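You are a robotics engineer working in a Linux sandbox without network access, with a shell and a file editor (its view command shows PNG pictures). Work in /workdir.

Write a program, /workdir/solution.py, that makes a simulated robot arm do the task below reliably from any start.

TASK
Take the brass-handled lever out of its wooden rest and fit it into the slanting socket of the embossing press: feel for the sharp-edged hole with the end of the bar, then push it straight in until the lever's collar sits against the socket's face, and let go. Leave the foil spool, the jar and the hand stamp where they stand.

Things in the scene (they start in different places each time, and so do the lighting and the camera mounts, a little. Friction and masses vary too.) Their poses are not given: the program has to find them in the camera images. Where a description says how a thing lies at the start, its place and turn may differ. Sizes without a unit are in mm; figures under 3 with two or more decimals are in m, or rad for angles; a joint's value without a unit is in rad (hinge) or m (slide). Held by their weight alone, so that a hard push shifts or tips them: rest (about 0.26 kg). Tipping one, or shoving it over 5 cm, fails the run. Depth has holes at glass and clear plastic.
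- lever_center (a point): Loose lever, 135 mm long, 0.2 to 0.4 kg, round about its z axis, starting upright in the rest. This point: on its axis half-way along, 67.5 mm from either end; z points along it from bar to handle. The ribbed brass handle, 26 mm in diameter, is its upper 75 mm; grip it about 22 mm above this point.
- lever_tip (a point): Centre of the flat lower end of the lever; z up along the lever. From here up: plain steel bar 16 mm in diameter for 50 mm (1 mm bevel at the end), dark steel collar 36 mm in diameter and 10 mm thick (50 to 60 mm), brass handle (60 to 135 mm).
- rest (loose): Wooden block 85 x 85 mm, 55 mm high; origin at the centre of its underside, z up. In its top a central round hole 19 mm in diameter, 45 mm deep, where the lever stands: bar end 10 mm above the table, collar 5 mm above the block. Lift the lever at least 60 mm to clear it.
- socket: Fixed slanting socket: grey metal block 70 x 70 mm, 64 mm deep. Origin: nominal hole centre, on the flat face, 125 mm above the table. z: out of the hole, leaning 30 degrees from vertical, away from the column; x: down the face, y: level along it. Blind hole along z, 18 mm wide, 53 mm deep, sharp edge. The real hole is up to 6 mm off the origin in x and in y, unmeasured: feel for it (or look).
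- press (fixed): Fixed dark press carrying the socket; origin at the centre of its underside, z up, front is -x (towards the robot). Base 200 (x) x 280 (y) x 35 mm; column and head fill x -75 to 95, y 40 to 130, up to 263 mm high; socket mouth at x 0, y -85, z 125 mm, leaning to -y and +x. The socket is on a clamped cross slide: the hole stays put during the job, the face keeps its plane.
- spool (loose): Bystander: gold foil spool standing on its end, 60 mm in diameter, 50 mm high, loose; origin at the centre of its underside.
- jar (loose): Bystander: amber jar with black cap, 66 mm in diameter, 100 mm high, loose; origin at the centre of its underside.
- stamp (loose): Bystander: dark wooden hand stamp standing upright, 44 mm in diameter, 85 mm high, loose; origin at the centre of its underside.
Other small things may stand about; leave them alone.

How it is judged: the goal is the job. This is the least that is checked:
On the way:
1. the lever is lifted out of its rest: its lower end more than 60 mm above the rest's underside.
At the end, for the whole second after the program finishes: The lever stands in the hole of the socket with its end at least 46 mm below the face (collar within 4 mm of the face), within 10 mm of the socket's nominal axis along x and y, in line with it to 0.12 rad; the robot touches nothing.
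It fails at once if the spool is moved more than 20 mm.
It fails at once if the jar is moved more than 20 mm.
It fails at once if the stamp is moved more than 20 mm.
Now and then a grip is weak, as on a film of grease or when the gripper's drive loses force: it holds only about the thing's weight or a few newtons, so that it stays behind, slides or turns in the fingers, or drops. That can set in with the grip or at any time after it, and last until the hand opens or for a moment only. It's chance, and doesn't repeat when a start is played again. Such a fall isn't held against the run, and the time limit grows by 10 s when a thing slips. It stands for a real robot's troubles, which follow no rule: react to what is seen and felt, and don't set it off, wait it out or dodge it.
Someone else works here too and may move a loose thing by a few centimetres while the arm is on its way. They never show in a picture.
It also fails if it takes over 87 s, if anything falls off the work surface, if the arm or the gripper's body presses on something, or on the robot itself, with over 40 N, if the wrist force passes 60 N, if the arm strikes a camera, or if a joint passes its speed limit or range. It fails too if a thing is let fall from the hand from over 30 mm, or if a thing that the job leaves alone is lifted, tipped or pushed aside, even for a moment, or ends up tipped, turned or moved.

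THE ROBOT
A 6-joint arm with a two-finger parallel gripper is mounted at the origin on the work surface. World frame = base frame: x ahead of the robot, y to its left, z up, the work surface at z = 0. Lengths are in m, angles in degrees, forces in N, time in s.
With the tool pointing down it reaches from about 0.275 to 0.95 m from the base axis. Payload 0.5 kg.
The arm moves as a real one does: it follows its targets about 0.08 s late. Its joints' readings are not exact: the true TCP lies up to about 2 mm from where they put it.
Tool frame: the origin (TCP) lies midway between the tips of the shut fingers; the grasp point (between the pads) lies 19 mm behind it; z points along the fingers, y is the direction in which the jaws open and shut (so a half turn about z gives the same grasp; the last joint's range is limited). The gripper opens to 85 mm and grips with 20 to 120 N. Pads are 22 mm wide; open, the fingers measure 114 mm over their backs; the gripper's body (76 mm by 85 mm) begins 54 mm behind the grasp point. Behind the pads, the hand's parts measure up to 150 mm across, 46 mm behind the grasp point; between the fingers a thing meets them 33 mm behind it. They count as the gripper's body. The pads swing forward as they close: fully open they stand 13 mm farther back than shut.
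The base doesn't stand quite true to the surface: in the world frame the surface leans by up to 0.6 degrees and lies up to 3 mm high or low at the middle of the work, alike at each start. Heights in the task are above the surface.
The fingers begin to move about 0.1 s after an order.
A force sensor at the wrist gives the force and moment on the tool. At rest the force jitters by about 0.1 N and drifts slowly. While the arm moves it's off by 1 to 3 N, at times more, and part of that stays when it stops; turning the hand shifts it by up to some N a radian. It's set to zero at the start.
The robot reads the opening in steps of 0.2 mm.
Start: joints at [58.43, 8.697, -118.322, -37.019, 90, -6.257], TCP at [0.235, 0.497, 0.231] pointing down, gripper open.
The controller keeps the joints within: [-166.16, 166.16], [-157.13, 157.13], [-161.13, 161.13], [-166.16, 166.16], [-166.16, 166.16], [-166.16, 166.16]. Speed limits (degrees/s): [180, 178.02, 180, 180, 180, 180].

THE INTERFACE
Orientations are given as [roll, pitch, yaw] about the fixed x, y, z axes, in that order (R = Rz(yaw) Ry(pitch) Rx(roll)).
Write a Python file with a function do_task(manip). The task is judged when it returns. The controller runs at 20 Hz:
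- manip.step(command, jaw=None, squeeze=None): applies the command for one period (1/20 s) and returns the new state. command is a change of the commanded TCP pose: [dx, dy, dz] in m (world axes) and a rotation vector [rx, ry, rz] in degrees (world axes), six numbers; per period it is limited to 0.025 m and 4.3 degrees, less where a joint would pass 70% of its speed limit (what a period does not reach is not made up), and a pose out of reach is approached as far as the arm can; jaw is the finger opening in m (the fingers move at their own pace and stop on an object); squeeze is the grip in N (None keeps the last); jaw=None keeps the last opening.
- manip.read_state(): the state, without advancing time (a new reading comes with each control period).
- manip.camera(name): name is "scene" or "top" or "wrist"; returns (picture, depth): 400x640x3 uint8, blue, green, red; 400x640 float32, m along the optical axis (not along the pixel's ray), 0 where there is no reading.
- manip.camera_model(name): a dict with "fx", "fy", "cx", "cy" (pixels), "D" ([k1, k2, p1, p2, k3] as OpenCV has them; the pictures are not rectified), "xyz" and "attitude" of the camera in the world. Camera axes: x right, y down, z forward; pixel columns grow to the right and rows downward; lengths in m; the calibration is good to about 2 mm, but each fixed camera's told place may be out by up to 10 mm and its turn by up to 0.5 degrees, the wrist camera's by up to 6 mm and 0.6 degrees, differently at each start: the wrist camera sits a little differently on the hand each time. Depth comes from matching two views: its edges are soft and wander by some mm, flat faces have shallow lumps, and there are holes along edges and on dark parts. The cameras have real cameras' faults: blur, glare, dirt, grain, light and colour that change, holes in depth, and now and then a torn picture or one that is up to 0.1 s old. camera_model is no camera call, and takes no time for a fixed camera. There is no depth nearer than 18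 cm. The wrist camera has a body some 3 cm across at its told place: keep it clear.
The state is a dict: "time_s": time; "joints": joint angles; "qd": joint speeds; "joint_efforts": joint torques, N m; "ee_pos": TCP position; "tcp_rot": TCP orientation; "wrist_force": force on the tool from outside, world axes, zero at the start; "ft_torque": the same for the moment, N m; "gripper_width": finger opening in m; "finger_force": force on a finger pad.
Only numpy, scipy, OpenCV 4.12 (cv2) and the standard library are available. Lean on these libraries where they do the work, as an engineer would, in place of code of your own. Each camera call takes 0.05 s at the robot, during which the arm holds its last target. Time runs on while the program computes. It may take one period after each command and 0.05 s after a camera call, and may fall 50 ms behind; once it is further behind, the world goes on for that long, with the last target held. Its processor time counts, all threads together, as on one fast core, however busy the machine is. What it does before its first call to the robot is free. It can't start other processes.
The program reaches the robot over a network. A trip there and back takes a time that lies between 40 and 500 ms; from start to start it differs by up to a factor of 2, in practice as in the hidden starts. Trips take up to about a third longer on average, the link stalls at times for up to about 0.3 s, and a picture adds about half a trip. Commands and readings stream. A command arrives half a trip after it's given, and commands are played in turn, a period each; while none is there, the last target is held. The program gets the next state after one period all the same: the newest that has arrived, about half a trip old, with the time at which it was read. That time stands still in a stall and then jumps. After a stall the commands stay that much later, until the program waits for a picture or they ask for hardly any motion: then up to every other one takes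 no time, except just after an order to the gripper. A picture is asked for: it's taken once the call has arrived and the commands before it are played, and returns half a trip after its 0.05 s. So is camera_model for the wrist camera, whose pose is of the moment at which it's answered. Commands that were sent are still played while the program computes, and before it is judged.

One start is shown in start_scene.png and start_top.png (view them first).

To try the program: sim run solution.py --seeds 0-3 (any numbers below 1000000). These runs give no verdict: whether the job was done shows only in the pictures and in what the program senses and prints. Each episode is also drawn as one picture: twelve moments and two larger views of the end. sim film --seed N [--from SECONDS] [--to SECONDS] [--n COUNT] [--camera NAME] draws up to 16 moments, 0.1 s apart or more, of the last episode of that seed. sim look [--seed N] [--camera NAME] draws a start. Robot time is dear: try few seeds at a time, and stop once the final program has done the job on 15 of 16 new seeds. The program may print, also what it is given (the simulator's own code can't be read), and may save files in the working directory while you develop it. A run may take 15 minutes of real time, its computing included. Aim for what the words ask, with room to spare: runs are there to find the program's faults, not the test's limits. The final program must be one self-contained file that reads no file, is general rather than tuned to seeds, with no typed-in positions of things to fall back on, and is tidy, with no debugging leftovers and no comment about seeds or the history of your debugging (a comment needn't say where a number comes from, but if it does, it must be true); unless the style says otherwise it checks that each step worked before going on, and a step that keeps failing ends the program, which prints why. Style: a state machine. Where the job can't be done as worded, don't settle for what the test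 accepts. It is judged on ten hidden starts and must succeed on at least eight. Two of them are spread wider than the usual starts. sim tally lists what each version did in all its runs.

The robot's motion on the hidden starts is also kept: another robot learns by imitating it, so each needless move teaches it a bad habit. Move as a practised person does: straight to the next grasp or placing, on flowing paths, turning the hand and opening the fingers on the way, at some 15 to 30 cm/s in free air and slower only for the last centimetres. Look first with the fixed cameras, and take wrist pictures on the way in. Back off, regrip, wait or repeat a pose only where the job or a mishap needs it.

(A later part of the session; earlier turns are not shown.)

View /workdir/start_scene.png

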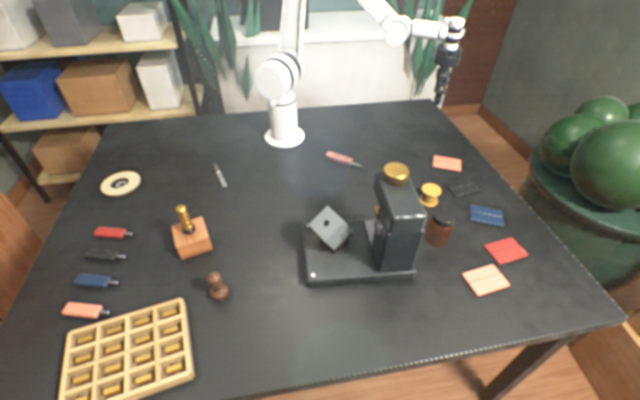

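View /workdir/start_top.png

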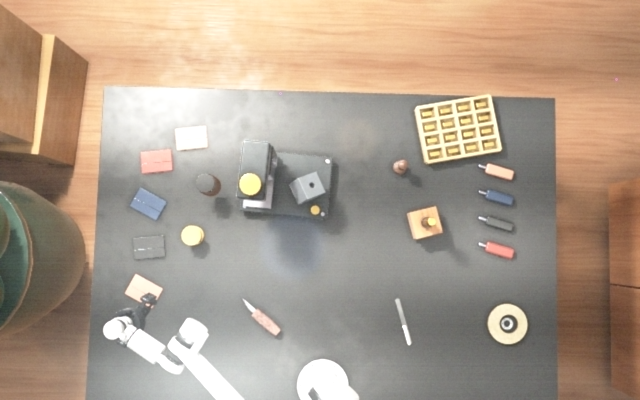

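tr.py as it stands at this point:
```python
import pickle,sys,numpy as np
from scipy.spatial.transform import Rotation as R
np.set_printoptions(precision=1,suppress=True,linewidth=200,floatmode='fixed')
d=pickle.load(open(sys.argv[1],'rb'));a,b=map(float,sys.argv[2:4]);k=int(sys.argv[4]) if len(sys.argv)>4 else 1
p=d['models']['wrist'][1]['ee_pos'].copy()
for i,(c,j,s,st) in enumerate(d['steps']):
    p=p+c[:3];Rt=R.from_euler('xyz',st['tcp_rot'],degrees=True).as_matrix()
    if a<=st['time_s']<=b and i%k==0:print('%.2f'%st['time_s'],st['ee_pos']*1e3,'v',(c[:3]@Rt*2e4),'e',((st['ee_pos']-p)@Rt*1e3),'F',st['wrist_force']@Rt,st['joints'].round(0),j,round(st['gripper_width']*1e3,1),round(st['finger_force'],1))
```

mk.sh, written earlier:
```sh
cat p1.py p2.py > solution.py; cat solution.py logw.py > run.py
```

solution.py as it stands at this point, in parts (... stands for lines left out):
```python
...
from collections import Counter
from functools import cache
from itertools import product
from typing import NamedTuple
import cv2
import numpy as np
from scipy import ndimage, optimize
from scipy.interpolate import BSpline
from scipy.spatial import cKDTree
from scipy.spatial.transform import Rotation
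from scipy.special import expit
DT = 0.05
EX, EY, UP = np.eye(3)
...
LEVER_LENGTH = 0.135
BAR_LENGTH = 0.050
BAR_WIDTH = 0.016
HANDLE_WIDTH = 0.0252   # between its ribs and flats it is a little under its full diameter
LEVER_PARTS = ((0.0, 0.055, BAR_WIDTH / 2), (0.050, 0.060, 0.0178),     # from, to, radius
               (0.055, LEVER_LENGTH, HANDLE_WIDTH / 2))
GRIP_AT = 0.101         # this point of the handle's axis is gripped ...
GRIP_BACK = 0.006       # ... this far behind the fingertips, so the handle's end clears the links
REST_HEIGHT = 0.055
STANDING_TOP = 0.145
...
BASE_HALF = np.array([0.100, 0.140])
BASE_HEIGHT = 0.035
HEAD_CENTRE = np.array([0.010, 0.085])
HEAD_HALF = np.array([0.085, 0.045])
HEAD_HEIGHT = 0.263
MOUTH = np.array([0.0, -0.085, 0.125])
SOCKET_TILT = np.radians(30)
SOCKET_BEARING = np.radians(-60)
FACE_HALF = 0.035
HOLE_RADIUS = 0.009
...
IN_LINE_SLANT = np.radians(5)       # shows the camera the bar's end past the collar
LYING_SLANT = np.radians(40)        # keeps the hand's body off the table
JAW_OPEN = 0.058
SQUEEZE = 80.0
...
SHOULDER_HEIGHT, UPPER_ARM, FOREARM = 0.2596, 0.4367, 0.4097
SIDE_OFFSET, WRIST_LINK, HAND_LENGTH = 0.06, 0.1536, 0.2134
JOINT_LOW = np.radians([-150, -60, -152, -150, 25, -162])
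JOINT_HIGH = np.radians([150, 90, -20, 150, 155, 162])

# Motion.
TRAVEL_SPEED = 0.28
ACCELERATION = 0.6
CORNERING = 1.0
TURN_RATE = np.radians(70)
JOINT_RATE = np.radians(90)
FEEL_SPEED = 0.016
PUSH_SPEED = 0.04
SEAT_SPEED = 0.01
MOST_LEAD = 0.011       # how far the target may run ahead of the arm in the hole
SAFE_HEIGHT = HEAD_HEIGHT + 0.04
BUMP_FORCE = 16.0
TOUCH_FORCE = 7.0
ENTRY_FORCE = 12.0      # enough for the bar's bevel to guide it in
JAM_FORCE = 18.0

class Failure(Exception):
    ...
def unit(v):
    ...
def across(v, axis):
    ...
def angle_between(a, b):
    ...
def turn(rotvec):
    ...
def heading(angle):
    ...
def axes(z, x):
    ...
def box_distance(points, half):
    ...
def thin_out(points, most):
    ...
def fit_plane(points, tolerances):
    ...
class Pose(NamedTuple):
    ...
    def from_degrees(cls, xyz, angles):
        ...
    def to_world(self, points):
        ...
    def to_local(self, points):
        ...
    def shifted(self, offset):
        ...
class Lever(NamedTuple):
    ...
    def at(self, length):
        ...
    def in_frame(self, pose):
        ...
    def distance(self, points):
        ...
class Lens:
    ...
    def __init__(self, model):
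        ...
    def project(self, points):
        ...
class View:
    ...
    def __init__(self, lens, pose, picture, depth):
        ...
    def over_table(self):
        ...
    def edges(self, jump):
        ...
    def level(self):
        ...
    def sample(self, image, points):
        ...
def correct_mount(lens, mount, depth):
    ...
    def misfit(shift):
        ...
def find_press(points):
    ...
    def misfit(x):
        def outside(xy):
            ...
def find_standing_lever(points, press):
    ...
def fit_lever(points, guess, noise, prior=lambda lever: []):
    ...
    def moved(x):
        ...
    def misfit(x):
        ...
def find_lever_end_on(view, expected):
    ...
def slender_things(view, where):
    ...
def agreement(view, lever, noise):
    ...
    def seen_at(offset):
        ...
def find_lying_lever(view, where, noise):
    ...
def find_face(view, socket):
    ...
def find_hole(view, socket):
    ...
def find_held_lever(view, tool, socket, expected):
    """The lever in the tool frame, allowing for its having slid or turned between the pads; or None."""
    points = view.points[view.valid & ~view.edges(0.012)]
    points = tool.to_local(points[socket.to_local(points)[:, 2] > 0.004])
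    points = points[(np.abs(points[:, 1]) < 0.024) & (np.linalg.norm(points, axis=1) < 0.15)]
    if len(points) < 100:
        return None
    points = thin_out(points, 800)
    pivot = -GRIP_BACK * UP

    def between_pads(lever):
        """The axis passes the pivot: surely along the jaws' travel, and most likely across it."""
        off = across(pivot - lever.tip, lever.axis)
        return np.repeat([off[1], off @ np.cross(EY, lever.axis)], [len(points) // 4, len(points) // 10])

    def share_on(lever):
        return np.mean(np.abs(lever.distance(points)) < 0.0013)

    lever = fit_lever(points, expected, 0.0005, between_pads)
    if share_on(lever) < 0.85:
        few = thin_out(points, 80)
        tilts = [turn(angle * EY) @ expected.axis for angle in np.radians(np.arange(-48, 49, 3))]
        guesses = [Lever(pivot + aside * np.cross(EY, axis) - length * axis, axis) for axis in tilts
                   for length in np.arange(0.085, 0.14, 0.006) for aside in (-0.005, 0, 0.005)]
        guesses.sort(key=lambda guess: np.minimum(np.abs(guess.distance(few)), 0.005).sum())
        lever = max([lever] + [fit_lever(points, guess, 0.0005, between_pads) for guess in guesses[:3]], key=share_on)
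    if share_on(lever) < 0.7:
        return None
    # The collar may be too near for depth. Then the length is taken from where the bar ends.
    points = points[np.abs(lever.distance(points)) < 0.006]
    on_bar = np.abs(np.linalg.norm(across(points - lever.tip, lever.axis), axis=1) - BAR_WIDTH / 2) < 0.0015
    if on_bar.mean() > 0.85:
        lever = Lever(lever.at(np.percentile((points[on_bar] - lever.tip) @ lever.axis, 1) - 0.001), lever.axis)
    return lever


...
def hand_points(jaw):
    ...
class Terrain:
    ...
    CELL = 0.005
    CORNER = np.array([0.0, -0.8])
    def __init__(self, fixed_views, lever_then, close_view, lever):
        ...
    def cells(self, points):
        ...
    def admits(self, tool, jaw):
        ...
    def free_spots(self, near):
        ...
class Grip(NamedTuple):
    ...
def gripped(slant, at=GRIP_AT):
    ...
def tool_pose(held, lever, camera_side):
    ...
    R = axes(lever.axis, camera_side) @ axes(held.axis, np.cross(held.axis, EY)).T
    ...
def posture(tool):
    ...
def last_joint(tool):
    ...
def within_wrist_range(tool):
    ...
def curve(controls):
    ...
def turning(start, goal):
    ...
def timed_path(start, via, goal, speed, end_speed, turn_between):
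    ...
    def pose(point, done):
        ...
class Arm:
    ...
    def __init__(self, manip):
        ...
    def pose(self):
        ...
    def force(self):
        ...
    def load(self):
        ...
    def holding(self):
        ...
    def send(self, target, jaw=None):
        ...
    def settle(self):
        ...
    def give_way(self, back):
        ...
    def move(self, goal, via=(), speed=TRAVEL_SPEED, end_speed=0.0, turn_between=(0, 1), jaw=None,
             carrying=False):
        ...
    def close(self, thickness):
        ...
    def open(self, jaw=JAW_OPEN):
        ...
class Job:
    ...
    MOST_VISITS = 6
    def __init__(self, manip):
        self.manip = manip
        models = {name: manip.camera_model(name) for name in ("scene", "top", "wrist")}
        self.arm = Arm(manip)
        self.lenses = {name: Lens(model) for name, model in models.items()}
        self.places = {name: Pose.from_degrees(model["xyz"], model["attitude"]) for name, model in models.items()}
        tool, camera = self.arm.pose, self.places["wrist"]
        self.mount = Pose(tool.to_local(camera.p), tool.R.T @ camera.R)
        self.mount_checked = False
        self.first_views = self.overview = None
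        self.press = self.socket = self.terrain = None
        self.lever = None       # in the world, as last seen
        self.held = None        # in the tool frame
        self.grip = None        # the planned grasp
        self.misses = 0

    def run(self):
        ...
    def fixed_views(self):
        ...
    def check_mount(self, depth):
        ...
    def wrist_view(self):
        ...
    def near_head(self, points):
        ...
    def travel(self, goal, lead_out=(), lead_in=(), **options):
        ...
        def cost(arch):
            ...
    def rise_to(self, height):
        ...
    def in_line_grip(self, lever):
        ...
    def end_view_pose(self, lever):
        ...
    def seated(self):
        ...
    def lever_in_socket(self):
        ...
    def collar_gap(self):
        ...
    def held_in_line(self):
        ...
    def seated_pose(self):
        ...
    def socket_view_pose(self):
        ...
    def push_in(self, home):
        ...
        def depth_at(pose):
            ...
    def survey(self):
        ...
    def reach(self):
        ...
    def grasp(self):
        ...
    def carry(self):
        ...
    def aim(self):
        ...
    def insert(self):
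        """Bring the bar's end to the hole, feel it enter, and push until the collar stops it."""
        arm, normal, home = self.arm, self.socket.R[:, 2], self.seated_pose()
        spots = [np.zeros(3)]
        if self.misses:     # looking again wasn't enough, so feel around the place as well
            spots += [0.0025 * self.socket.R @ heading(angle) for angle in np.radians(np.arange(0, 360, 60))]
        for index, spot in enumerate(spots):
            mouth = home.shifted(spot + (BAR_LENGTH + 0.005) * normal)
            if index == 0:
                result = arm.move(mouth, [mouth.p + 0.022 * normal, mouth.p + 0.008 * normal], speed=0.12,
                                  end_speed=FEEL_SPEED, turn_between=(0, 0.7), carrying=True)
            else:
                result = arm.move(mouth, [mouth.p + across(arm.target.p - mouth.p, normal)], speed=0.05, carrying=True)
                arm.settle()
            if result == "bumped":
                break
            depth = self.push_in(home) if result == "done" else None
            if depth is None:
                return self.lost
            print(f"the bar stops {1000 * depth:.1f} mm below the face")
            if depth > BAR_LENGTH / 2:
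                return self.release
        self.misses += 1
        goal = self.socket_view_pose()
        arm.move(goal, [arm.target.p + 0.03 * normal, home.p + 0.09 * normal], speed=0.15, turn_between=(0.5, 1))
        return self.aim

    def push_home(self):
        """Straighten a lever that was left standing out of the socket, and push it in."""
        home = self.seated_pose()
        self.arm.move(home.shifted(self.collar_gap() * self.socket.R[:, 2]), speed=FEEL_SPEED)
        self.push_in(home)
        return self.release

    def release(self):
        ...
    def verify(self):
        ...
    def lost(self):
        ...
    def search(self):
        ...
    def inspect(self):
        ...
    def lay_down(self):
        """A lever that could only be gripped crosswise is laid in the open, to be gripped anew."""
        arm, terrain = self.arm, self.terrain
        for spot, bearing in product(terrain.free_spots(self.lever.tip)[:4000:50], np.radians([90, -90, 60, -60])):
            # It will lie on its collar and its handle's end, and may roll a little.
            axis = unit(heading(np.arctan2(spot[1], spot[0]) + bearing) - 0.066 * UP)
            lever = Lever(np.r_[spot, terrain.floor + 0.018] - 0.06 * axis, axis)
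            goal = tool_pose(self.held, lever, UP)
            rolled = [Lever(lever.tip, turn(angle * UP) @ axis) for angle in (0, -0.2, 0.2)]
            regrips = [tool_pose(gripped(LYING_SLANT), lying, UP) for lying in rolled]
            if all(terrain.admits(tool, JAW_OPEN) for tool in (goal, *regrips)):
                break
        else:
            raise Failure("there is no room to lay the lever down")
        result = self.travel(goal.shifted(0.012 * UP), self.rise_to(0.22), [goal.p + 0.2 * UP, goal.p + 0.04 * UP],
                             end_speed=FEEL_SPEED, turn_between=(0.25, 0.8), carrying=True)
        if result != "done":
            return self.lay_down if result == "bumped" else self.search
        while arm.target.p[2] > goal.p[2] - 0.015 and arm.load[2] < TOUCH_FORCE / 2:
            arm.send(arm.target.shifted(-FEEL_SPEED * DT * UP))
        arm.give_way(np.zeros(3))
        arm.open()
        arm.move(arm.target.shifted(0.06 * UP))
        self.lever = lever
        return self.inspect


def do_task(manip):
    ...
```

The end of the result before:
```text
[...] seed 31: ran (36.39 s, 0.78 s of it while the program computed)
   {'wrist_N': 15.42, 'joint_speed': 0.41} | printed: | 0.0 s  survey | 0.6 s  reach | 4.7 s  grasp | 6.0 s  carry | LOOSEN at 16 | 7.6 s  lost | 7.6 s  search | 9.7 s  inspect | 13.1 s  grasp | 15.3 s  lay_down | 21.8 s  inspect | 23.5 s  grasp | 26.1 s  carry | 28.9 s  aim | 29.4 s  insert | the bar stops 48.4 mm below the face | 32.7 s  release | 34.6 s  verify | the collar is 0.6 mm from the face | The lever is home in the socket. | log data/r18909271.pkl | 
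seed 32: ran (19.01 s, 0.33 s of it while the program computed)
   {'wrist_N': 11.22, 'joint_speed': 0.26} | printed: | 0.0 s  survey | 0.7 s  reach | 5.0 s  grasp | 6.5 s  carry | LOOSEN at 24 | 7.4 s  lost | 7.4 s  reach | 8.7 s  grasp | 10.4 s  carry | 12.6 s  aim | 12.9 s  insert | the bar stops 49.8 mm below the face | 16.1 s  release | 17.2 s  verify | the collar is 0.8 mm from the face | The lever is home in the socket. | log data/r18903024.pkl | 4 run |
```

```bash
cd /workdir; cat > pk.py <<'E'
import pickle,sys,numpy as np
for f in sys.argv[1:]:
    S=pickle.load(open(f,'rb'))['steps'];F=np.array([np.linalg.norm(s[3]['wrist_force']) for s in S])
    print(f,[(S[i][3]['time_s'],round(F[i])) for i in range(1,len(F)-1) if F[i]>17 and F[i]>=F[max(0,i-5):i+6].max()])
E
python3 pk.py data/r18909032.pkl data/r18919383.pkl data/r18791586.pkl; t=$(python3 pk.py data/r18909032.pkl | grep -o '([0-9.]*, [34][0-9])' | head -1| tr -d '(' | cut -d, -f1); python3 tr.py data/r18909032.pkl $(python3 -c "print($t-.7,$t+.6)")
```

View /workdir/pics/h.png

```text
data/r18909032.pkl [(21.9667, 41)]
data/r18919383.pkl [(21.4583, 20), (39.3917, 19)]
data/r18791586.pkl [(34.4083, 28), (42.3583, 26), (58.5833, 22)]
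21.27 [ 305.3 -239.4   17.5] v [-1.1 -0.0 16.0] e [ 1.0 -1.1 -6.1] F [-0.5 -0.2  3.7] [ -49.0   29.0 -148.0  -86.0   94.0 -105.0] None 22.8 78.7
21.32 [ 305.5 -239.7   16.3] v [-1.1 -0.0 16.0] e [ 0.9 -0.8 -5.7] F [-0.3  0.0  3.4] [ -49.0   29.0 -148.0  -86.0   94.0 -105.0] None 22.8 78.7
21.37 [ 305.7 -239.8   15.5] v [-1.1 -0.0 16.0] e [ 0.9 -0.6 -5.7] F [-0.5  0.2  3.7] [ -49.0   29.0 -148.0  -87.0   94.0 -105.0] None 22.8 78.7
21.43 [ 305.8 -239.9   14.4] v [-1.1  0.0 16.0] e [ 0.8 -0.5 -5.4] F [-0.5  0.3  4.0] [ -49.0   30.0 -148.0  -87.0   94.0 -105.0] None 22.8 78.7
21.47 [ 305.8 -239.9   13.6] v [-1.1  0.0 16.0] e [ 0.8 -0.4 -5.4] F [-0.1  0.1  4.1] [ -49.0   30.0 -148.0  -87.0   94.0 -105.0] None 22.8 78.7
21.52 [ 305.9 -240.0   12.8] v [-1.1  0.0 16.0] e [ 0.8 -0.3 -5.3] F [ 0.1 -0.6  4.1] [ -49.0   30.0 -148.0  -87.0   94.0 -105.0] None 22.8 78.7
21.57 [ 305.9 -240.0   11.8] v [-1.1  0.0 16.0] e [ 0.8 -0.3 -5.1] F [ 0.0 -0.7  3.8] [ -49.0   30.0 -148.0  -87.0   94.0 -105.0] None 22.8 78.7
21.61 [ 306.0 -240.1   11.2] v [-1.1  0.0 16.0] e [ 0.8 -0.2 -5.4] F [ 0.0 -0.4  3.9] [ -49.0   30.0 -148.0  -88.0   94.0 -105.0] None 22.8 78.7
21.67 [ 306.0 -240.1   10.3] v [-1.1 -0.0 16.0] e [ 0.8 -0.1 -5.3] F [ 0.6 -0.8  1.0] [ -49.0   31.0 -148.0  -88.0   94.0 -105.0] None 22.8 78.9
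21.73 [ 306.8 -240.9   10.1] v [-1.1 -0.1 16.0] e [ 0.6  0.9 -5.9] F [  1.9  -2.5 -10.3] [ -49.0   31.0 -148.0  -88.0   94.0 -105.0] None 22.8 80.1
21.77 [ 307.5 -241.5   10.1] v [   4.3   19.2 -110.8] e [ 0.3  0.9 -0.3] F [  2.3  -3.7 -17.2] [ -49.0   31.0 -148.0  -88.0   94.0 -105.0] None 22.8 80.9
21.82 [ 308.0 -242.1   10.0] v [0.0 0.0 0.0] e [ 0.1  1.7 -0.3] F [  2.6  -4.5 -21.9] [ -49.0   31.0 -148.0  -89.0   94.0 -105.0] 0.058 23.0 81.4
21.88 [ 308.8 -242.8    9.9] v [0.0 0.0 0.0] e [-0.1  2.8 -0.2] F [  3.3  -5.8 -29.6] [ -49.0   31.0 -148.0  -89.0   94.0 -105.0] 0.058 23.0 82.3
21.93 [ 309.5 -243.4    9.9] v [0.0 0.0 0.0] e [-0.2  3.6 -0.1] F [  4.0  -6.6 -36.7] [ -49.0   31.0 -148.0  -89.0   94.0 -105.0] 0.058 23.0 83.1
21.97 [ 309.9 -243.9    9.9] v [0.0 0.0 0.0] e [-0.3  4.3 -0.1] F [  4.6  -6.5 -40.7] [ -49.0   32.0 -148.0  -90.0   94.0 -105.0] 0.058 23.0 83.5
22.02 [ 310.0 -244.0   10.0] v [0.0 0.0 0.0] e [-0.3  4.4 -0.3] F [  1.9   4.0 -17.0] [ -49.0   31.0 -148.0  -89.0   94.0 -105.0] 0.058 23.0 80.8
22.07 [ 309.4 -243.4   10.2] v [0.0 0.0 0.0] e [-0.2  3.6 -0.5] F [ 0.1  1.6 -5.3] [ -49.0   31.0 -148.0  -88.0   94.0 -105.0] 0.058 22.8 79.6
22.11 [ 308.7 -242.6   10.1] v [0.0 0.0 0.0] e [ 0.1  2.6 -0.3] F [-0.1 -1.6  2.4] [ -49.0   31.0 -148.0  -88.0   94.0 -105.0] 0.058 25.5 14.1
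22.18 [ 308.5 -242.3    9.9] v [0.0 0.0 0.0] e [ 0.2  2.3 -0.2] F [-0.1  0.2 -0.2] [ -49.0   31.0 -148.0  -88.0   94.0 -105.0] 0.058 35.0 0.0
22.22 [ 308.4 -242.2    9.8] v [  1.0   0.1 -14.3] e [0.2 2.1 0.6] F [ 0.1  0.1 -0.5] [ -49.0   31.0 -148.0  -88.0   94.0 -105.0] None 41.2 0.0
22.27 [ 308.2 -242.1    9.7] v [  2.9   0.1 -42.5] e [0.0 1.8 2.9] F [ 0.1 -0.2  0.2] [ -49.0   31.0 -148.0  -88.0   94.0 -105.0] None 48.6 0.0
22.31 [ 308.1 -242.1    9.6] v [  4.8   0.2 -70.8] e [-0.3  1.7  6.5] F [ 0.0 -0.2  0.1] [ -49.0   31.0 -148.0  -88.0   94.0 -105.0] None 54.7 0.0
22.37 [ 308.1 -242.2    9.9] v [  6.7   0.2 -99.2] e [-0.7  1.8 11.2] F [-0.2 -0.5  0.2] [ -49.0   31.0 -148.0  -88.0   94.0 -105.0] None 58.0 0.0
22.42 [ 308.1 -242.2   10.1] v [   8.6    0.3 -127.5] e [-1.1  1.8 17.3] F [-0.1  0.1 -0.1] [ -49.0   31.0 -148.0  -88.0   94.0 -105.0] None 58.0 0.0
22.48 [ 307.8 -241.9   10.5] v [  10.5    0.2 -155.9] e [-1.5  1.3 24.8] F [-0.4  0.2  0.4] [ -49.0   31.0 -148.0  -88.0   94.0 -105.0] None 58.0 0.0
22.52 [ 307.3 -241.4   11.2] v [  12.0   -0.1 -177.1] e [-2.0  0.7 32.9] F [-0.6 -0.6  1.0] [ -49.0   30.0 -148.0  -87.0   94.0 -105.0] None 58.0 0.0
```

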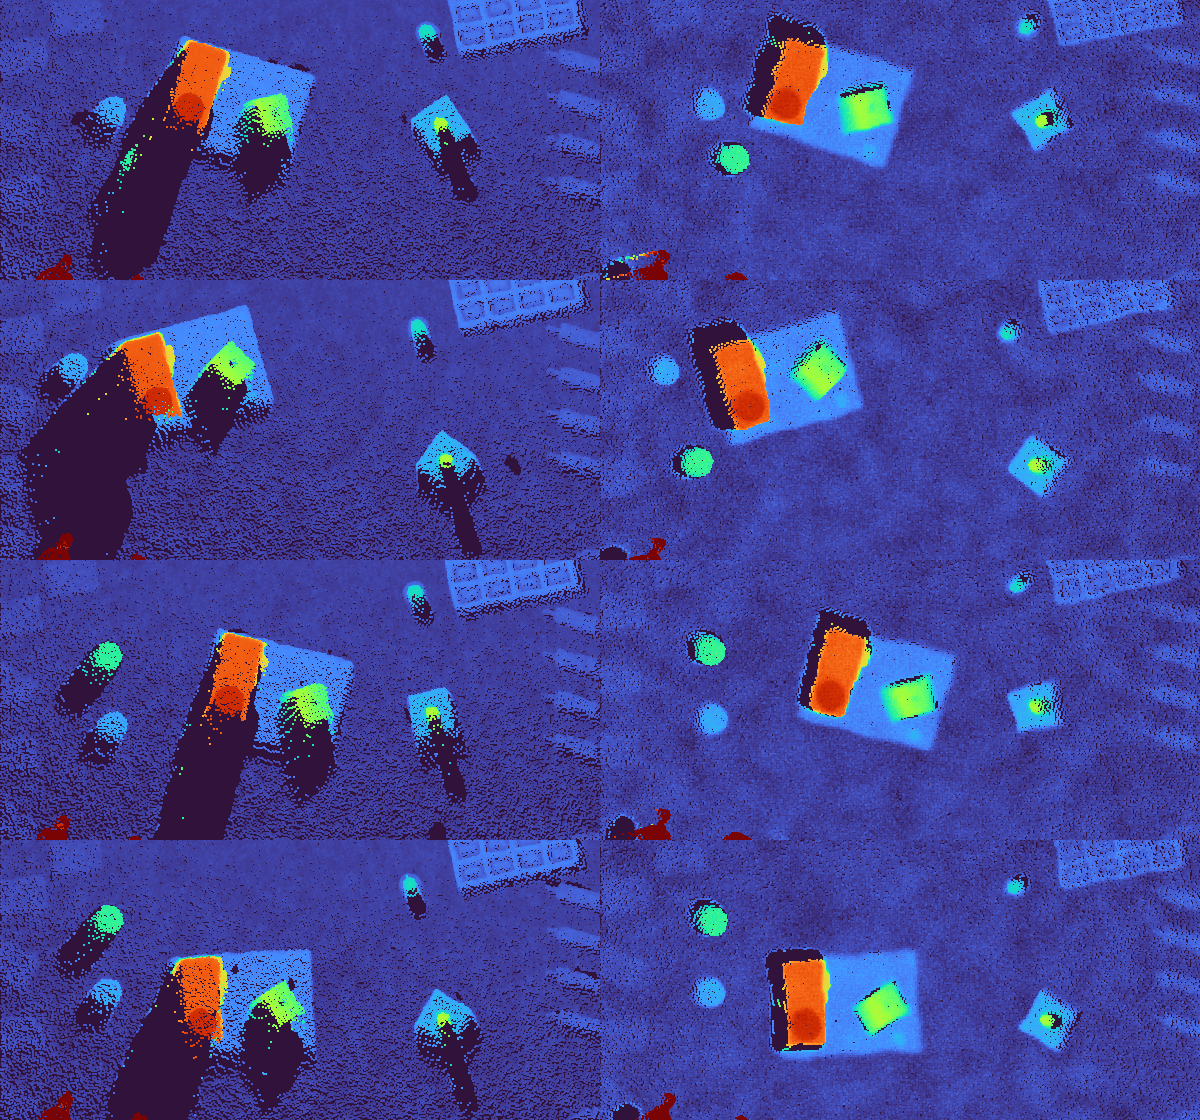

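```bash
cd /workdir; python3 - <<'E'
def rep(s,a,b):
    assert a in s,a
    return s.replace(a,b)
s=open('p1.py').read()
s=rep(s,"FEEL_SPEED = 0.016\nPUSH_SPEED = 0.04","FEEL_SPEED = 0.014\nPUSH_SPEED = 0.035")
s=rep(s,"MOST_LEAD = 0.011 ","MOST_LEAD = 0.008 ")
s=rep(s,"@ lever.axis, 1) - 0.001)","@ lever.axis, 1) - 0.002)")
open('p1.py','w').write(s)
s=open('p2.py').read()
s=rep(s,"goal.shifted(0.012 * UP)","goal.shifted(0.008 * UP)")
s=rep(s,"end_speed=FEEL_SPEED, turn_between=(0.25, 0.8)","end_speed=SEAT_SPEED, turn_between=(0.25, 0.8)")
s=rep(s,"arm.target.shifted(-FEEL_SPEED * DT * UP)","arm.target.shifted(-SEAT_SPEED * DT * UP)")
s=rep(s,"        self.misses = 0\n","")
s=rep(s,'''        spots = [np.zeros(3)]
        if self.misses:     # looking again wasn't enough, so feel around the place as well
            spots += [0.0025 * self.socket.R @ heading(angle) for angle in np.radians(np.arange(0, 360, 60))]
        for index, spot in enumerate(spots):
''','''        around = [0.0025 * self.socket.R @ heading(angle) for angle in np.radians([240, 300, 0, 60, 120, 180])]
        for index, spot in enumerate([np.zeros(3), *around]):
''')
s=rep(s,'''                return self.release
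        self.misses += 1
''','''                return self.release
            if abs(depth) > 0.003:      # not simply the face: the lever may have moved in the fingers
                break
''')
s=rep(s,'''        """Bring the bar's end to the hole, feel it enter, and push until the collar stops it."""''','''        """Bring the bar's end to the hole and push until the collar stops it. If it meets the face, feel around."""''')
s=rep(s,"(BAR_LENGTH + 0.005) * normal","(BAR_LENGTH + 0.004) * normal")
open('p2.py','w').write(s)
E
sh mk.sh; cat solution.py; awk 'length>120' solution.py
```

```text
"""Take the lever out of its rest and fit it into the press's slanting socket.

The fixed cameras give the rough places of press and lever. The wrist camera measures the lever
just before the grasp, and the bar's end and the hole together just before the insertion. The
wrist force tells whether the bar went in and when the collar is home. The job is run by the
state machine `Job`. Lengths are in m, angles in rad, forces in N.
"""
from collections import Counter
from functools import cache
from itertools import product
from typing import NamedTuple

import cv2
import numpy as np
from scipy import ndimage, optimize
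from scipy.interpolate import BSpline
from scipy.spatial import cKDTree
from scipy.spatial.transform import Rotation
from scipy.special import expit

DT = 0.05
EX, EY, UP = np.eye(3)

# Lever, measured along its axis from the bar's end.
LEVER_LENGTH = 0.135
BAR_LENGTH = 0.050
BAR_WIDTH = 0.016
HANDLE_WIDTH = 0.0252   # between its ribs and flats it is a little under its full diameter
LEVER_PARTS = ((0.0, 0.055, BAR_WIDTH / 2), (0.050, 0.060, 0.0178),     # from, to, radius
               (0.055, LEVER_LENGTH, HANDLE_WIDTH / 2))
GRIP_AT = 0.101         # this point of the handle's axis is gripped ...
GRIP_BACK = 0.006       # ... this far behind the fingertips, so the handle's end clears the links
REST_HEIGHT = 0.055
STANDING_TOP = 0.145

# Press, in its own frame.
BASE_HALF = np.array([0.100, 0.140])
BASE_HEIGHT = 0.035
HEAD_CENTRE = np.array([0.010, 0.085])
HEAD_HALF = np.array([0.085, 0.045])
HEAD_HEIGHT = 0.263
MOUTH = np.array([0.0, -0.085, 0.125])
SOCKET_TILT = np.radians(30)
SOCKET_BEARING = np.radians(-60)
FACE_HALF = 0.035
HOLE_RADIUS = 0.009

# Hand. A grip's slant is the angle between fingers and lever, with the bar towards the camera.
IN_LINE_SLANT = np.radians(5)       # shows the camera the bar's end past the collar
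LYING_SLANT = np.radians(40)        # keeps the hand's body off the table
JAW_OPEN = 0.058
SQUEEZE = 80.0

# Arm: link lengths, and the joint ranges used for a grasp.
SHOULDER_HEIGHT, UPPER_ARM, FOREARM = 0.2596, 0.4367, 0.4097
SIDE_OFFSET, WRIST_LINK, HAND_LENGTH = 0.06, 0.1536, 0.2134
JOINT_LOW = np.radians([-150, -60, -152, -150, 25, -162])
JOINT_HIGH = np.radians([150, 90, -20, 150, 155, 162])

# Motion.
TRAVEL_SPEED = 0.28
ACCELERATION = 0.6
CORNERING = 1.0
TURN_RATE = np.radians(70)
JOINT_RATE = np.radians(90)
FEEL_SPEED = 0.014
PUSH_SPEED = 0.035
SEAT_SPEED = 0.01
MOST_LEAD = 0.008       # how far the target may run ahead of the arm in the hole
SAFE_HEIGHT = HEAD_HEIGHT + 0.04
BUMP_FORCE = 16.0
TOUCH_FORCE = 7.0
ENTRY_FORCE = 12.0      # enough for the bar's bevel to guide it in
JAM_FORCE = 18.0


class Failure(Exception):
    """The job can't go on; the message says why."""


# ---------------------------------------------------------------- geometry

def unit(v):
    return v / np.linalg.norm(v)


def across(v, axis):
    """The part of v that is square to the unit vector axis."""
    return v - np.multiply.outer(v @ axis, axis)


def angle_between(a, b):
    return np.arccos(np.clip(a @ b, -1, 1))


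def turn(rotvec):
    return Rotation.from_rotvec(rotvec).as_matrix()


def heading(angle):
    return np.array([np.cos(angle), np.sin(angle), 0.0])


def axes(z, x):
    """The rotation with this z axis whose x axis comes nearest to x."""
    x = unit(across(x, z))
    return np.column_stack([x, np.cross(z, x), z])


def box_distance(points, half):
    """Signed distance from a box about the origin."""
    d = np.abs(points) - half
    return np.linalg.norm(np.maximum(d, 0), axis=-1) + np.minimum(d.max(axis=-1), 0)


def thin_out(points, most):
    return points[::len(points) // most + 1]


def fit_plane(points, tolerances):
    """Coefficients of z = a x + b y + c, fitted to ever closer inliers."""
    design = np.c_[points[:, :2], np.ones(len(points))]
    plane = np.array([0, 0, np.median(points[:, 2])])
    for tolerance in tolerances:
        near = np.abs(design @ plane - points[:, 2]) < tolerance
        plane = np.linalg.lstsq(design[near], points[near, 2], rcond=None)[0]
    return plane


class Pose(NamedTuple):
    p: np.ndarray
    R: np.ndarray

    @classmethod
    def from_degrees(cls, xyz, angles):
        return cls(np.array(xyz, float), Rotation.from_euler("xyz", angles, degrees=True).as_matrix())

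    def to_world(self, points):
        return points @ self.R.T + self.p

    def to_local(self, points):
        return (points - self.p) @ self.R

    def shifted(self, offset):
        return Pose(self.p + offset, self.R)


class Lever(NamedTuple):
    tip: np.ndarray
    axis: np.ndarray

    def at(self, length):
        return self.tip + length * self.axis

    def in_frame(self, pose):
        return Lever(pose.to_local(self.tip), self.axis @ pose.R)

    def distance(self, points):
        """Signed distance of points from the lever's surface."""
        d = points - self.tip
        along = d @ self.axis
        radial = np.linalg.norm(across(d, self.axis), axis=-1)
        nearest = np.inf
        for start, end, radius in LEVER_PARTS:
            a, b = radial - radius, np.maximum(start - along, along - end)
            outside = np.hypot(np.maximum(a, 0), np.maximum(b, 0))
            nearest = np.minimum(nearest, outside + np.minimum(np.maximum(a, b), 0))
        return nearest


# ---------------------------------------------------------------- cameras

class Lens:
    """A camera's intrinsics, with the ray of each pixel."""

    def __init__(self, model):
        self.focal = model["fx"]
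        self.K = np.array([[model["fx"], 0, model["cx"]], [0, model["fy"], model["cy"]], [0, 0, 1]])
        self.D = np.asarray(model["D"], float)
        pixels = np.dstack(np.meshgrid(np.arange(640.0), np.arange(400.0)))
        flat = cv2.undistortPoints(pixels.reshape(-1, 1, 2), self.K, self.D).reshape(pixels.shape)
        self.rays = np.dstack([flat, np.ones(flat.shape[:2])])

    def project(self, points):
        """Pixel positions of points given in the camera's frame."""
        xy = points[..., :2] / points[..., 2:]
        x, y = xy[..., 0], xy[..., 1]
        k1, k2, p1, p2, k3 = self.D
        r2 = x * x + y * y
        radial = 1 + r2 * (k1 + r2 * (k2 + r2 * k3))
        bent = np.stack([x * radial + 2 * p1 * x * y + p2 * (r2 + 2 * x * x),
                         y * radial + 2 * p2 * x * y + p1 * (r2 + 2 * y * y)], axis=-1)
        return bent * self.K.diagonal()[:2] + self.K[:2, 2]


class View:
    """One picture with its depth as points in the world."""

    def __init__(self, lens, pose, picture, depth):
        self.lens, self.pose, self.picture, self.depth = lens, pose, picture, depth
        self.valid = depth > 0
        self.points = pose.to_world(lens.rays * depth[..., None])

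    def over_table(self):
        x, y, z = np.moveaxis(self.points, -1, 0)
        return self.valid & (x > 0.1) & (x < 0.95) & (np.abs(y) < 0.7) & (z > -0.04) & (z < 0.3)

    def edges(self, jump):
        """The pixels next to a jump in depth, whose readings lie between the two sides."""
        farthest = ndimage.maximum_filter(self.depth, 3)
        return farthest - ndimage.minimum_filter(np.where(self.valid, self.depth, np.inf), 3) > jump

    def level(self):
        """The same view with z as the height above the table."""
        a, b, c = fit_plane(thin_out(self.points[self.over_table()], 5000), (0.03, 0.01, 0.005, 0.004))
        tilt = turn([-b, a, 0])
        pose = Pose(tilt @ (self.pose.p - c * UP), tilt @ self.pose.R)
        return View(self.lens, pose, self.picture, self.depth)

    def sample(self, image, points):
        """The image's values where the world points appear; 0 outside the picture."""
        uv = self.lens.project(self.pose.to_local(points))
        return ndimage.map_coordinates(image, [uv[..., 1], uv[..., 0]], order=0)


def correct_mount(lens, mount, depth):
    """Shift the wrist camera's told place until the open fingers appear where they are seen; or None.

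    The fingers are too near for depth, so their outline is that of the area without readings.
    """
    blank = cv2.morphologyEx((depth == 0).astype(np.uint8), cv2.MORPH_OPEN, np.ones((5, 5), np.uint8))
    labels, _ = ndimage.label(blank)
    fingers = np.isin(labels, np.setdiff1d(labels[-1], [0]))
    # Per finger, in the tool frame: a point on its upper outline, then one on its right outline.
    marks = np.array([[[0.011, -0.04265, -0.0145], [0.0025, -0.04265, -0.013]],
                      [[0.011, 0.050, -0.0145], [0.011, 0.050, -0.0175]]])
    seen = []
    for upper, right in lens.project(mount.to_local(marks)):
        column = int(upper[0]) - 45
        tops = fingers[:, column - 15:column + 15].argmax(axis=0)
        row = int(np.median(tops) + right[1] - upper[1])
        edges = column + fingers[row - 4:row + 5, column:].argmin(axis=1)
        spread = max(np.ptp(np.percentile(line, [25, 75])) for line in (tops, edges))
        if not tops.all() or spread > 4:
            return None     # something else there has no depth either
        seen.append([np.median(tops) - 0.5, np.median(edges) - 0.5])

    def misfit(shift):
        uv = lens.project(mount.shifted(shift).to_local(marks))
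        return (np.c_[uv[:, 0, 1], uv[:, 1, 0]] - seen).ravel()

    fit = optimize.least_squares(misfit, np.zeros(3), x_scale=0.001)
    if np.abs(fit.fun).max() > 4 or np.abs(fit.x).max() > 0.011:
        return None
    return mount.shifted(fit.x)


# ---------------------------------------------------------------- finding things

def find_press(points):
    """The press's x, y and yaw from levelled points: its head first, then the base's outline."""
    tall = points[np.abs(points[:, 2] - 0.245) < 0.025, :2]
    if len(tall) < 200:
        return None
    crowd = cKDTree(tall).query_ball_point(thin_out(tall, 100), 0.08, return_length=True)
    head = tall[np.linalg.norm(tall - thin_out(tall, 100)[crowd.argmax()], axis=1) < 0.13]
    long_side = np.linalg.eigh(np.cov(head.T))[1][:, 1]
    yaw = np.arctan(long_side[1] / long_side[0])
    origin = head.mean(axis=0) - turn(yaw * UP)[:2, :2] @ HEAD_CENTRE
    near = points[np.linalg.norm(points[:, :2] - origin, axis=1) < 0.22]
    base = thin_out(near[np.abs(near[:, 2] - BASE_HEIGHT) < 0.012, :2], 2500)
    table = thin_out(near[near[:, 2] < 0.012, :2], 5000)

    def misfit(x):
        def outside(xy):
            return box_distance((xy - x[:2]) @ turn(x[2] * UP)[:2, :2], BASE_HALF) / 0.003
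        return np.r_[expit(outside(base)), expit(-outside(table))]

    fit = optimize.least_squares(misfit, [*origin, yaw], x_scale=[0.01, 0.01, 0.1], ftol=1e-3)
    return fit.x if len(base) > 300 and np.mean(fit.fun[:len(base)] < 0.5) > 0.7 else None


def find_standing_lever(points, press):
    """The lever upright in its rest: a top of the right height amid the block's flat top."""
    points = points[box_distance(press.to_local(points)[:, :2], BASE_HALF) > 0.015]
    tops = points[np.abs(points[:, 2] - STANDING_TOP + 0.007) < 0.015, :2]
    block = points[np.abs(points[:, 2] - REST_HEIGHT) < 0.008, :2]
    if len(tops) < 8 or len(block) < 60:
        return None
    on_top = cKDTree(tops).query_ball_point(tops, 0.015, return_length=True)
    on_block = cKDTree(block).query_ball_point(tops, 0.05, return_length=True)
    best = np.argmax(on_top * on_block)
    if on_top[best] < 8 or on_block[best] < 60:
        return None
    centre = np.median(tops[np.linalg.norm(tops - tops[best], axis=1) < 0.025], axis=0)
    return Lever(np.r_[centre, STANDING_TOP - LEVER_LENGTH], UP)


def fit_lever(points, guess, noise, prior=lambda lever: []):
    """Move the guess until its surface runs through the points; prior(lever) gives further misfits."""
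    frame = axes(guess.axis, np.eye(3)[np.abs(guess.axis).argmin()])

    def moved(x):
        axis = unit(frame @ [x[3] / BAR_LENGTH, x[4] / BAR_LENGTH, 1])
        return Lever(guess.at(BAR_LENGTH) + x[:3] - BAR_LENGTH * axis, axis)

    def misfit(x):
        lever = moved(x)
        return np.r_[lever.distance(points), prior(lever), 0.02 * x]

    fit = optimize.least_squares(misfit, np.zeros(5), loss="soft_l1", f_scale=noise, x_scale=0.001,
                                 ftol=1e-3, max_nfev=25)
    return moved(fit.x)


def find_lever_end_on(view, expected):
    """The lever near a pose in which the wrist camera faces the handle's end; or None."""
    end = Pose(expected.at(LEVER_LENGTH), axes(expected.axis, view.pose.R[:, 0]))
    points = view.points[view.valid]
    local = end.to_local(points)
    near = (np.linalg.norm(local[:, :2], axis=1) < 0.09) & (local[:, 2] > -0.08) & (local[:, 2] < 0.055)
    points, local = points[near], local[near]
    high = thin_out(local[local[:, 2] > -0.02], 1500)
    if len(high) < 200:
        return None
    tree = cKDTree(high * [1, 1, 4])
    top = high[tree.query_ball_point(tree.data, 0.011, return_length=True).argmax()]
    disc = high[(np.abs(high[:, 2] - top[2]) < 0.003) & (np.linalg.norm(high - top, axis=1) < 0.022)]
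    lever = Lever(end.to_world(disc.mean(axis=0)) - LEVER_LENGTH * expected.axis, expected.axis)
    points = points[(lever.distance(points) < 0.008) & ((points - lever.tip) @ lever.axis > BAR_LENGTH + 0.004)]
    if len(points) < 600:
        return None
    points = thin_out(points, 800)
    lever = fit_lever(points, lever, 0.0005)
    return lever if np.mean(np.abs(lever.distance(points)) < 0.0015) > 0.75 else None


def slender_things(view, where):
    """Point sets of what stands out from its background, is narrow, and is of the lever's size."""
    pixel = np.median(view.depth[view.over_table()]) / view.lens.focal
    last_valid = np.maximum.accumulate(np.where(view.valid, np.arange(640), 0), axis=1)
    filled = cv2.medianBlur(np.take_along_axis(view.depth, last_valid, axis=1), 3)
    size = int(0.02 / pixel) * 2 + 3
    relief = cv2.morphologyEx(filled, cv2.MORPH_BLACKHAT, np.ones((size, size), np.uint8))
    mask = (relief > 0.009) & view.over_table() & where
    labels, _ = ndimage.label(ndimage.binary_closing(mask))
    for label, window in enumerate(ndimage.find_objects(labels), 1):
        points = view.points[window][(labels[window] == label) & mask[window]]
        if 0.0007 < len(points) * pixel ** 2 < 0.009:
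            yield thin_out(points, 400)


def agreement(view, lever, noise):
    """Near 1 if the camera sees the lever's surface all along it, and lower ground beside it."""
    spine = lever.tip + np.outer(np.linspace(0.005, LEVER_LENGTH - 0.005, 40), lever.axis)
    aside = unit(np.cross(lever.axis, lever.tip - view.pose.p))
    radius = np.where((spine - lever.tip) @ lever.axis < BAR_LENGTH, 0.008, 0.013)[:, None]

    def seen_at(offset):
        probes = np.vstack([spine + offset * aside, spine - offset * aside])
        seen = np.column_stack([view.sample(view.points[..., i], probes) for i in range(3)])
        read = view.sample(view.depth, probes) > 0
        return probes[read], seen[read]

    _, body = seen_at(0.45 * radius)
< truncated lines 366-806 >
...2 and -0.06 < tip[2] < 0 and self.lever.axis @ self.socket.R[:, 2] > 0.95

    def collar_gap(self):
        return self.socket.to_local(self.lever.at(BAR_LENGTH))[2]

    def held_in_line(self):
        return angle_between(self.held.axis, -UP) < LYING_SLANT / 2

    def seated_pose(self):
        """The tool pose with the held lever home. A slanted hand is put where it is most upright."""
        down, level = self.socket.R[:, 0], self.socket.R[:, 1]
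        return tool_pose(self.held, self.seated(), level if self.held_in_line() else level - down)

    def socket_view_pose(self):
        """Short of the socket, with the hole in sight beside the bar's end."""
        R = self.seated_pose().R
        beyond_tip = [0.026, 0.005, 0.055] if self.held_in_line() else [0.0, 0.04, 0.06]
        return Pose(self.socket.p - R @ (self.held.tip + beyond_tip), R)

    def push_in(self, home):
        """Advance along the hole's axis until something resists. Returns the bar's depth, or None if lost."""
        arm, normal = self.arm, self.socket.R[:, 2]
        time = -1.0

        def depth_at(pose):
            return BAR_LENGTH - (pose.p - home.p) @ normal

        for _ in range(160):
            if not arm.holding:
                return None
            depth, sent = depth_at(arm.pose), depth_at(arm.target)
            limit = ENTRY_FORCE if depth < 0.003 else JAM_FORCE if depth < BAR_LENGTH - 0.002 else TOUCH_FORCE
            if arm.load @ normal > limit or np.linalg.norm(arm.load) > 1.5 * JAM_FORCE:
                break
            if depth > BAR_LENGTH + 0.004:
                break
            speed = np.interp(sent, [0.004, 0.011, 0.041, 0.050], [FEEL_SPEED, PUSH_SPEED, PUSH_SPEED, SEAT_SPEED])
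            stride = np.clip(depth + MOST_LEAD - sent, 0, speed * DT)
            fresh, time = arm.state["time_s"] > time, arm.state["time_s"]
            arm.send(arm.target.shifted(-normal * stride * fresh))
        arm.send(arm.target.shifted(normal * (depth_at(arm.target) - depth_at(arm.pose))))
        return depth_at(arm.pose)

    # -- states

    def survey(self):
        """Find press and lever with the fixed cameras, and check the wrist camera on the fingers."""
        views = self.first_views = self.fixed_views()
        clouds = [view.points[view.over_table()] for view in views]
        clouds = [cloud[np.linalg.norm((cloud - self.arm.pose.p)[:, :2], axis=1) > 0.12] for cloud in clouds]
        fits = [fit for fit in map(find_press, clouds) if fit is not None]
        if not fits or np.any(np.ptp(fits, axis=0) > [0.05, 0.05, 0.1]):
            return self.survey
        x, y, yaw = np.mean(fits, axis=0)
        self.press = Pose(np.array([x, y, 0.0]), turn(yaw * UP))
        lean = heading(yaw + SOCKET_BEARING)
        self.socket = Pose(self.press.to_world(MOUTH), axes(np.cos(SOCKET_TILT) * UP + np.sin(SOCKET_TILT) * lean, lean))
        levers = [lever for lever in (find_standing_lever(cloud, self.press) for cloud in clouds) if lever]
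        if not levers:
            return self.survey
        tips = [lever.tip for lever in levers if np.linalg.norm(lever.tip - levers[0].tip) < 0.06]
        self.lever = Lever(np.mean(tips, axis=0), UP)
        self.check_mount(self.manip.camera("wrist")[1])
        self.arm = Arm(self.manip)      # by now the arm has taken up its own weight
        return self.reach

    def reach(self):
        """Go above the handle's end, and measure the lever from there."""
        goal = self.end_view_pose(self.lever)
        far = np.linalg.norm(across(goal.p - self.arm.target.p, self.lever.axis)) > 0.1
        lead_in = [goal.p + 0.05 * self.lever.axis] if far else []
        if self.travel(goal, lead_in=lead_in, jaw=JAW_OPEN if self.mount_checked else 0.085) != "done":
            return self.search
        for _ in range(2):
            lever = find_lever_end_on(self.wrist_view(), self.lever)
            if lever:
                self.lever, self.grip = lever, self.in_line_grip(lever)
                return self.verify if self.lever_in_socket() else self.grasp
        for view in self.fixed_views():     # someone may have moved the rest
            lever = find_standing_lever(view.points[view.over_table()], self.press)
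            if lever and np.linalg.norm(lever.tip - self.lever.tip) > 0.015:
                self.lever = lever
                return self.reach
        return self.search

    def grasp(self):
        """Come in along the fingers and shut them on the handle."""
        arm, (tool, self.held, thickness, jaw) = self.arm, self.grip
        back = -tool.R[:, 2]
        above = tool.p + 0.085 * back
        far = np.linalg.norm(arm.target.p - above) > 0.08
        lead_in = [np.r_[above[:2], arm.target.p[2]]] if far else []
        arrived = arm.move(tool, [*lead_in, above, tool.p + 0.04 * back], speed=0.18,
                           turn_between=(0, 0.6), jaw=jaw) == "done"
        if arrived and arm.close(thickness):
            if self.lever_in_socket():
                return self.push_home
            return self.carry if angle_between(self.held.axis, -UP) < LYING_SLANT + 0.15 else self.lay_down
        print("no firm grip on the lever")
        arm.open(jaw)
        arm.move(tool.shifted(0.07 * back), speed=0.15)
        return self.reach if self.lever.axis[2] > 0.7 else self.search

    def carry(self):
        """Lift the lever straight up, then swing it over to just short of the socket."""
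        goal = self.socket_view_pose()
        standing = self.lever.axis[2] > 0.7
        lead_out = self.rise_to(self.grip.tool.p[2] + 0.135 if standing else SAFE_HEIGHT)
        lead_in = [goal.p + 0.02 * self.socket.R[:, 2]]
        result = self.travel(goal, lead_out, lead_in, turn_between=(0.28, 0.95), carrying=True)
        if result == "bumped":
            return self.carry
        return self.aim if result == "done" else self.lost

    def aim(self):
        """Measure the hole and the bar's end in one picture."""
        view = self.wrist_view()
        if not self.arm.holding:
            return self.lost
        socket = find_hole(view, self.socket)
        held = socket and find_held_lever(view, self.arm.pose, socket, self.held)
        if not held:
            print("the lever is not in sight" if socket else "the hole is not in sight")
            self.arm.move(self.arm.target.shifted(self.arm.target.R @ [-0.006, -0.006, -0.006]), speed=0.1)
            return self.aim
        self.socket, self.held = socket, held
        goal = self.socket_view_pose()
        if Rotation.from_matrix(goal.R @ self.arm.target.R.T).magnitude() > 0.25:
            print("the lever has turned in the fingers")
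            self.arm.move(goal, [(self.arm.target.p + goal.p) / 2 + 0.04 * socket.R[:, 2]], speed=0.15)
            return self.aim
        return self.insert

    def insert(self):
        """Bring the bar's end to the hole and push until the collar stops it. If it meets the face, feel around."""
        arm, normal, home = self.arm, self.socket.R[:, 2], self.seated_pose()
        around = [0.0025 * self.socket.R @ heading(angle) for angle in np.radians([240, 300, 0, 60, 120, 180])]
        for index, spot in enumerate([np.zeros(3), *around]):
            mouth = home.shifted(spot + (BAR_LENGTH + 0.004) * normal)
            if index == 0:
                result = arm.move(mouth, [mouth.p + 0.022 * normal, mouth.p + 0.008 * normal], speed=0.12,
                                  end_speed=FEEL_SPEED, turn_between=(0, 0.7), carrying=True)
            else:
                result = arm.move(mouth, [mouth.p + across(arm.target.p - mouth.p, normal)], speed=0.05, carrying=True)
                arm.settle()
            if result == "bumped":
                break
            depth = self.push_in(home) if result == "done" else None
            if depth is None:
                return self.lost
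            print(f"the bar stops {1000 * depth:.1f} mm below the face")
            if depth > BAR_LENGTH / 2:
                return self.release
            if abs(depth) > 0.003:      # not simply the face: the lever may have moved in the fingers
                break
        goal = self.socket_view_pose()
        arm.move(goal, [arm.target.p + 0.03 * normal, home.p + 0.09 * normal], speed=0.15, turn_between=(0.5, 1))
        return self.aim

    def push_home(self):
        """Straighten a lever that was left standing out of the socket, and push it in."""
        home = self.seated_pose()
        self.arm.move(home.shifted(self.collar_gap() * self.socket.R[:, 2]), speed=FEEL_SPEED)
        self.push_in(home)
        return self.release

    def release(self):
        """Let go, and draw back along the fingers to where the lever can be seen."""
        arm = self.arm
        arm.open()
        self.lever = self.seated()
        back = -arm.target.R[:, 2]
        arm.move(self.end_view_pose(self.lever), [arm.target.p + 0.02 * back, arm.target.p + 0.08 * back],
                 speed=0.2, turn_between=(0.5, 1))
        return self.verify

    def verify(self):
        """Check that the collar sits against the face."""
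        for _ in range(2):
            view = self.wrist_view()
            lever = find_lever_end_on(view, self.seated())
            if lever:
                break
        else:
            return self.search
        self.lever, self.socket = lever, find_face(view, self.socket) or self.socket
        gap = self.collar_gap()
        print(f"the collar is {1000 * gap:.1f} mm from the face")
        if self.lever_in_socket() and gap < 0.0025:
            return None
        self.grip = self.in_line_grip(lever)
        return self.grasp

    def lost(self):
        """The lever has left the fingers: look first where it most likely is."""
        here = self.arm.pose.to_world(self.held.tip)
        if np.linalg.norm(here - self.socket.p) < 0.06 and self.socket.to_local(here)[2] < 0.015:
            return self.release
        if self.lever.axis[2] > 0.7 and np.linalg.norm((here - self.lever.tip)[:2]) < 0.08:
            return self.reach
        return self.search

    def search(self):
        """Move the arm out of the way, and look for the lever with the fixed cameras."""
        start = self.arm.target
        outward = unit(across(start.p, UP))
        aside = Pose(0.33 * outward + (SAFE_HEIGHT + 0.04) * UP, axes(-UP, outward))
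        self.travel(aside, self.rise_to(0.25), turn_between=(0.3, 1), jaw=JAW_OPEN)
        self.arm.settle()
        views = self.fixed_views()
        best = (0.3, None)
        for view, first in zip(views, self.first_views):
            points = view.points[view.over_table()]
            if np.sum(self.seated().distance(points[points[:, 2] > 0.165]) < 0.025) > 25:
                self.lever = self.seated()
                return self.reach
            standing = find_standing_lever(points, self.press)
            if standing:
                self.lever = standing
                return self.reach
            nearer = view.valid & first.valid & (first.depth - view.depth > 0.012)
            new = ndimage.binary_dilation(ndimage.binary_opening(nearer, np.ones((2, 2))), iterations=2)
            best = max(best, find_lying_lever(view, new, 0.0025), key=lambda found: found[0])
        if best[1] is None:
            print("the lever is nowhere to be seen")
            return self.search
        self.lever = best[1]
        self.overview = views, self.lever
        return self.inspect

    def inspect(self):
        """Measure a fallen lever from above, and choose a grip that the surroundings allow."""
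        middle = self.lever.at(LEVER_LENGTH / 2)
        height = SAFE_HEIGHT if self.near_head(middle) else middle[2] + 0.2
        R = axes(-UP, -self.lever.axis)
        self.travel(within_wrist_range(Pose(np.r_[middle[:2], height] - 0.02 * R[:, 0], R)))
        earlier = None
        for _ in range(12):
            view = self.wrist_view()
            score, lever = find_lying_lever(view, np.linalg.norm(view.points - middle, axis=2) < 0.16, 0.001)
            if score < 0.5:
                return self.search
            if earlier and max(np.linalg.norm(lever.at(s) - earlier.at(s)) for s in (0, LEVER_LENGTH)) < 0.002:
                break       # it has stopped rolling
            earlier = lever
        self.lever, self.terrain = lever, Terrain(*self.overview, view, lever)
        crosswise = product((0.085, 0.075, 0.105, 0.122, 0.035, 0.018), np.radians([90, 65, 115]))
        for (at, slant), play in product([(GRIP_AT, LYING_SLANT), *crosswise], (0.03, 0.011)):
            held, thickness = gripped(slant, at), HANDLE_WIDTH if at > BAR_LENGTH else BAR_WIDTH
            tool = within_wrist_range(tool_pose(held, lever, UP))
            if self.terrain.admits(tool, thickness + play):
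                self.grip = Grip(tool, held, thickness, thickness + play)
                return self.grasp
        raise Failure("the lever lies where the hand can't get at it")

    def lay_down(self):
        """A lever that could only be gripped crosswise is laid in the open, to be gripped anew."""
        arm, terrain = self.arm, self.terrain
        for spot, bearing in product(terrain.free_spots(self.lever.tip)[:4000:50], np.radians([90, -90, 60, -60])):
            # It will lie on its collar and its handle's end, and may roll a little.
            axis = unit(heading(np.arctan2(spot[1], spot[0]) + bearing) - 0.066 * UP)
            lever = Lever(np.r_[spot, terrain.floor + 0.018] - 0.06 * axis, axis)
            goal = tool_pose(self.held, lever, UP)
            rolled = [Lever(lever.tip, turn(angle * UP) @ axis) for angle in (0, -0.2, 0.2)]
            regrips = [tool_pose(gripped(LYING_SLANT), lying, UP) for lying in rolled]
            if all(terrain.admits(tool, JAW_OPEN) for tool in (goal, *regrips)):
                break
        else:
            raise Failure("there is no room to lay the lever down")
        result = self.travel(goal.shifted(0.008 * UP), self.rise_to(0.22), [goal.p + 0.2 * UP, goal.p + 0.04 * UP],
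                             end_speed=SEAT_SPEED, turn_between=(0.25, 0.8), carrying=True)
        if result != "done":
            return self.lay_down if result == "bumped" else self.search
        while arm.target.p[2] > goal.p[2] - 0.015 and arm.load[2] < TOUCH_FORCE / 2:
            arm.send(arm.target.shifted(-SEAT_SPEED * DT * UP))
        arm.give_way(np.zeros(3))
        arm.open()
        arm.move(arm.target.shifted(0.06 * UP))
        self.lever = lever
        return self.inspect


def do_task(manip):
    try:
        Job(manip).run()
    except Failure as reason:
        print(f"Stopped: {reason}.")
    else:
        print("The lever is home in the socket.")
            points = smooth.points[smooth.over_table() & ~smooth.edges(0.03) & ~at_robot & (smooth.points[..., 2] > 0.012)]
        self.socket = Pose(self.press.to_world(MOUTH), axes(np.cos(SOCKET_TILT) * UP + np.sin(SOCKET_TILT) * lean, lean))
```

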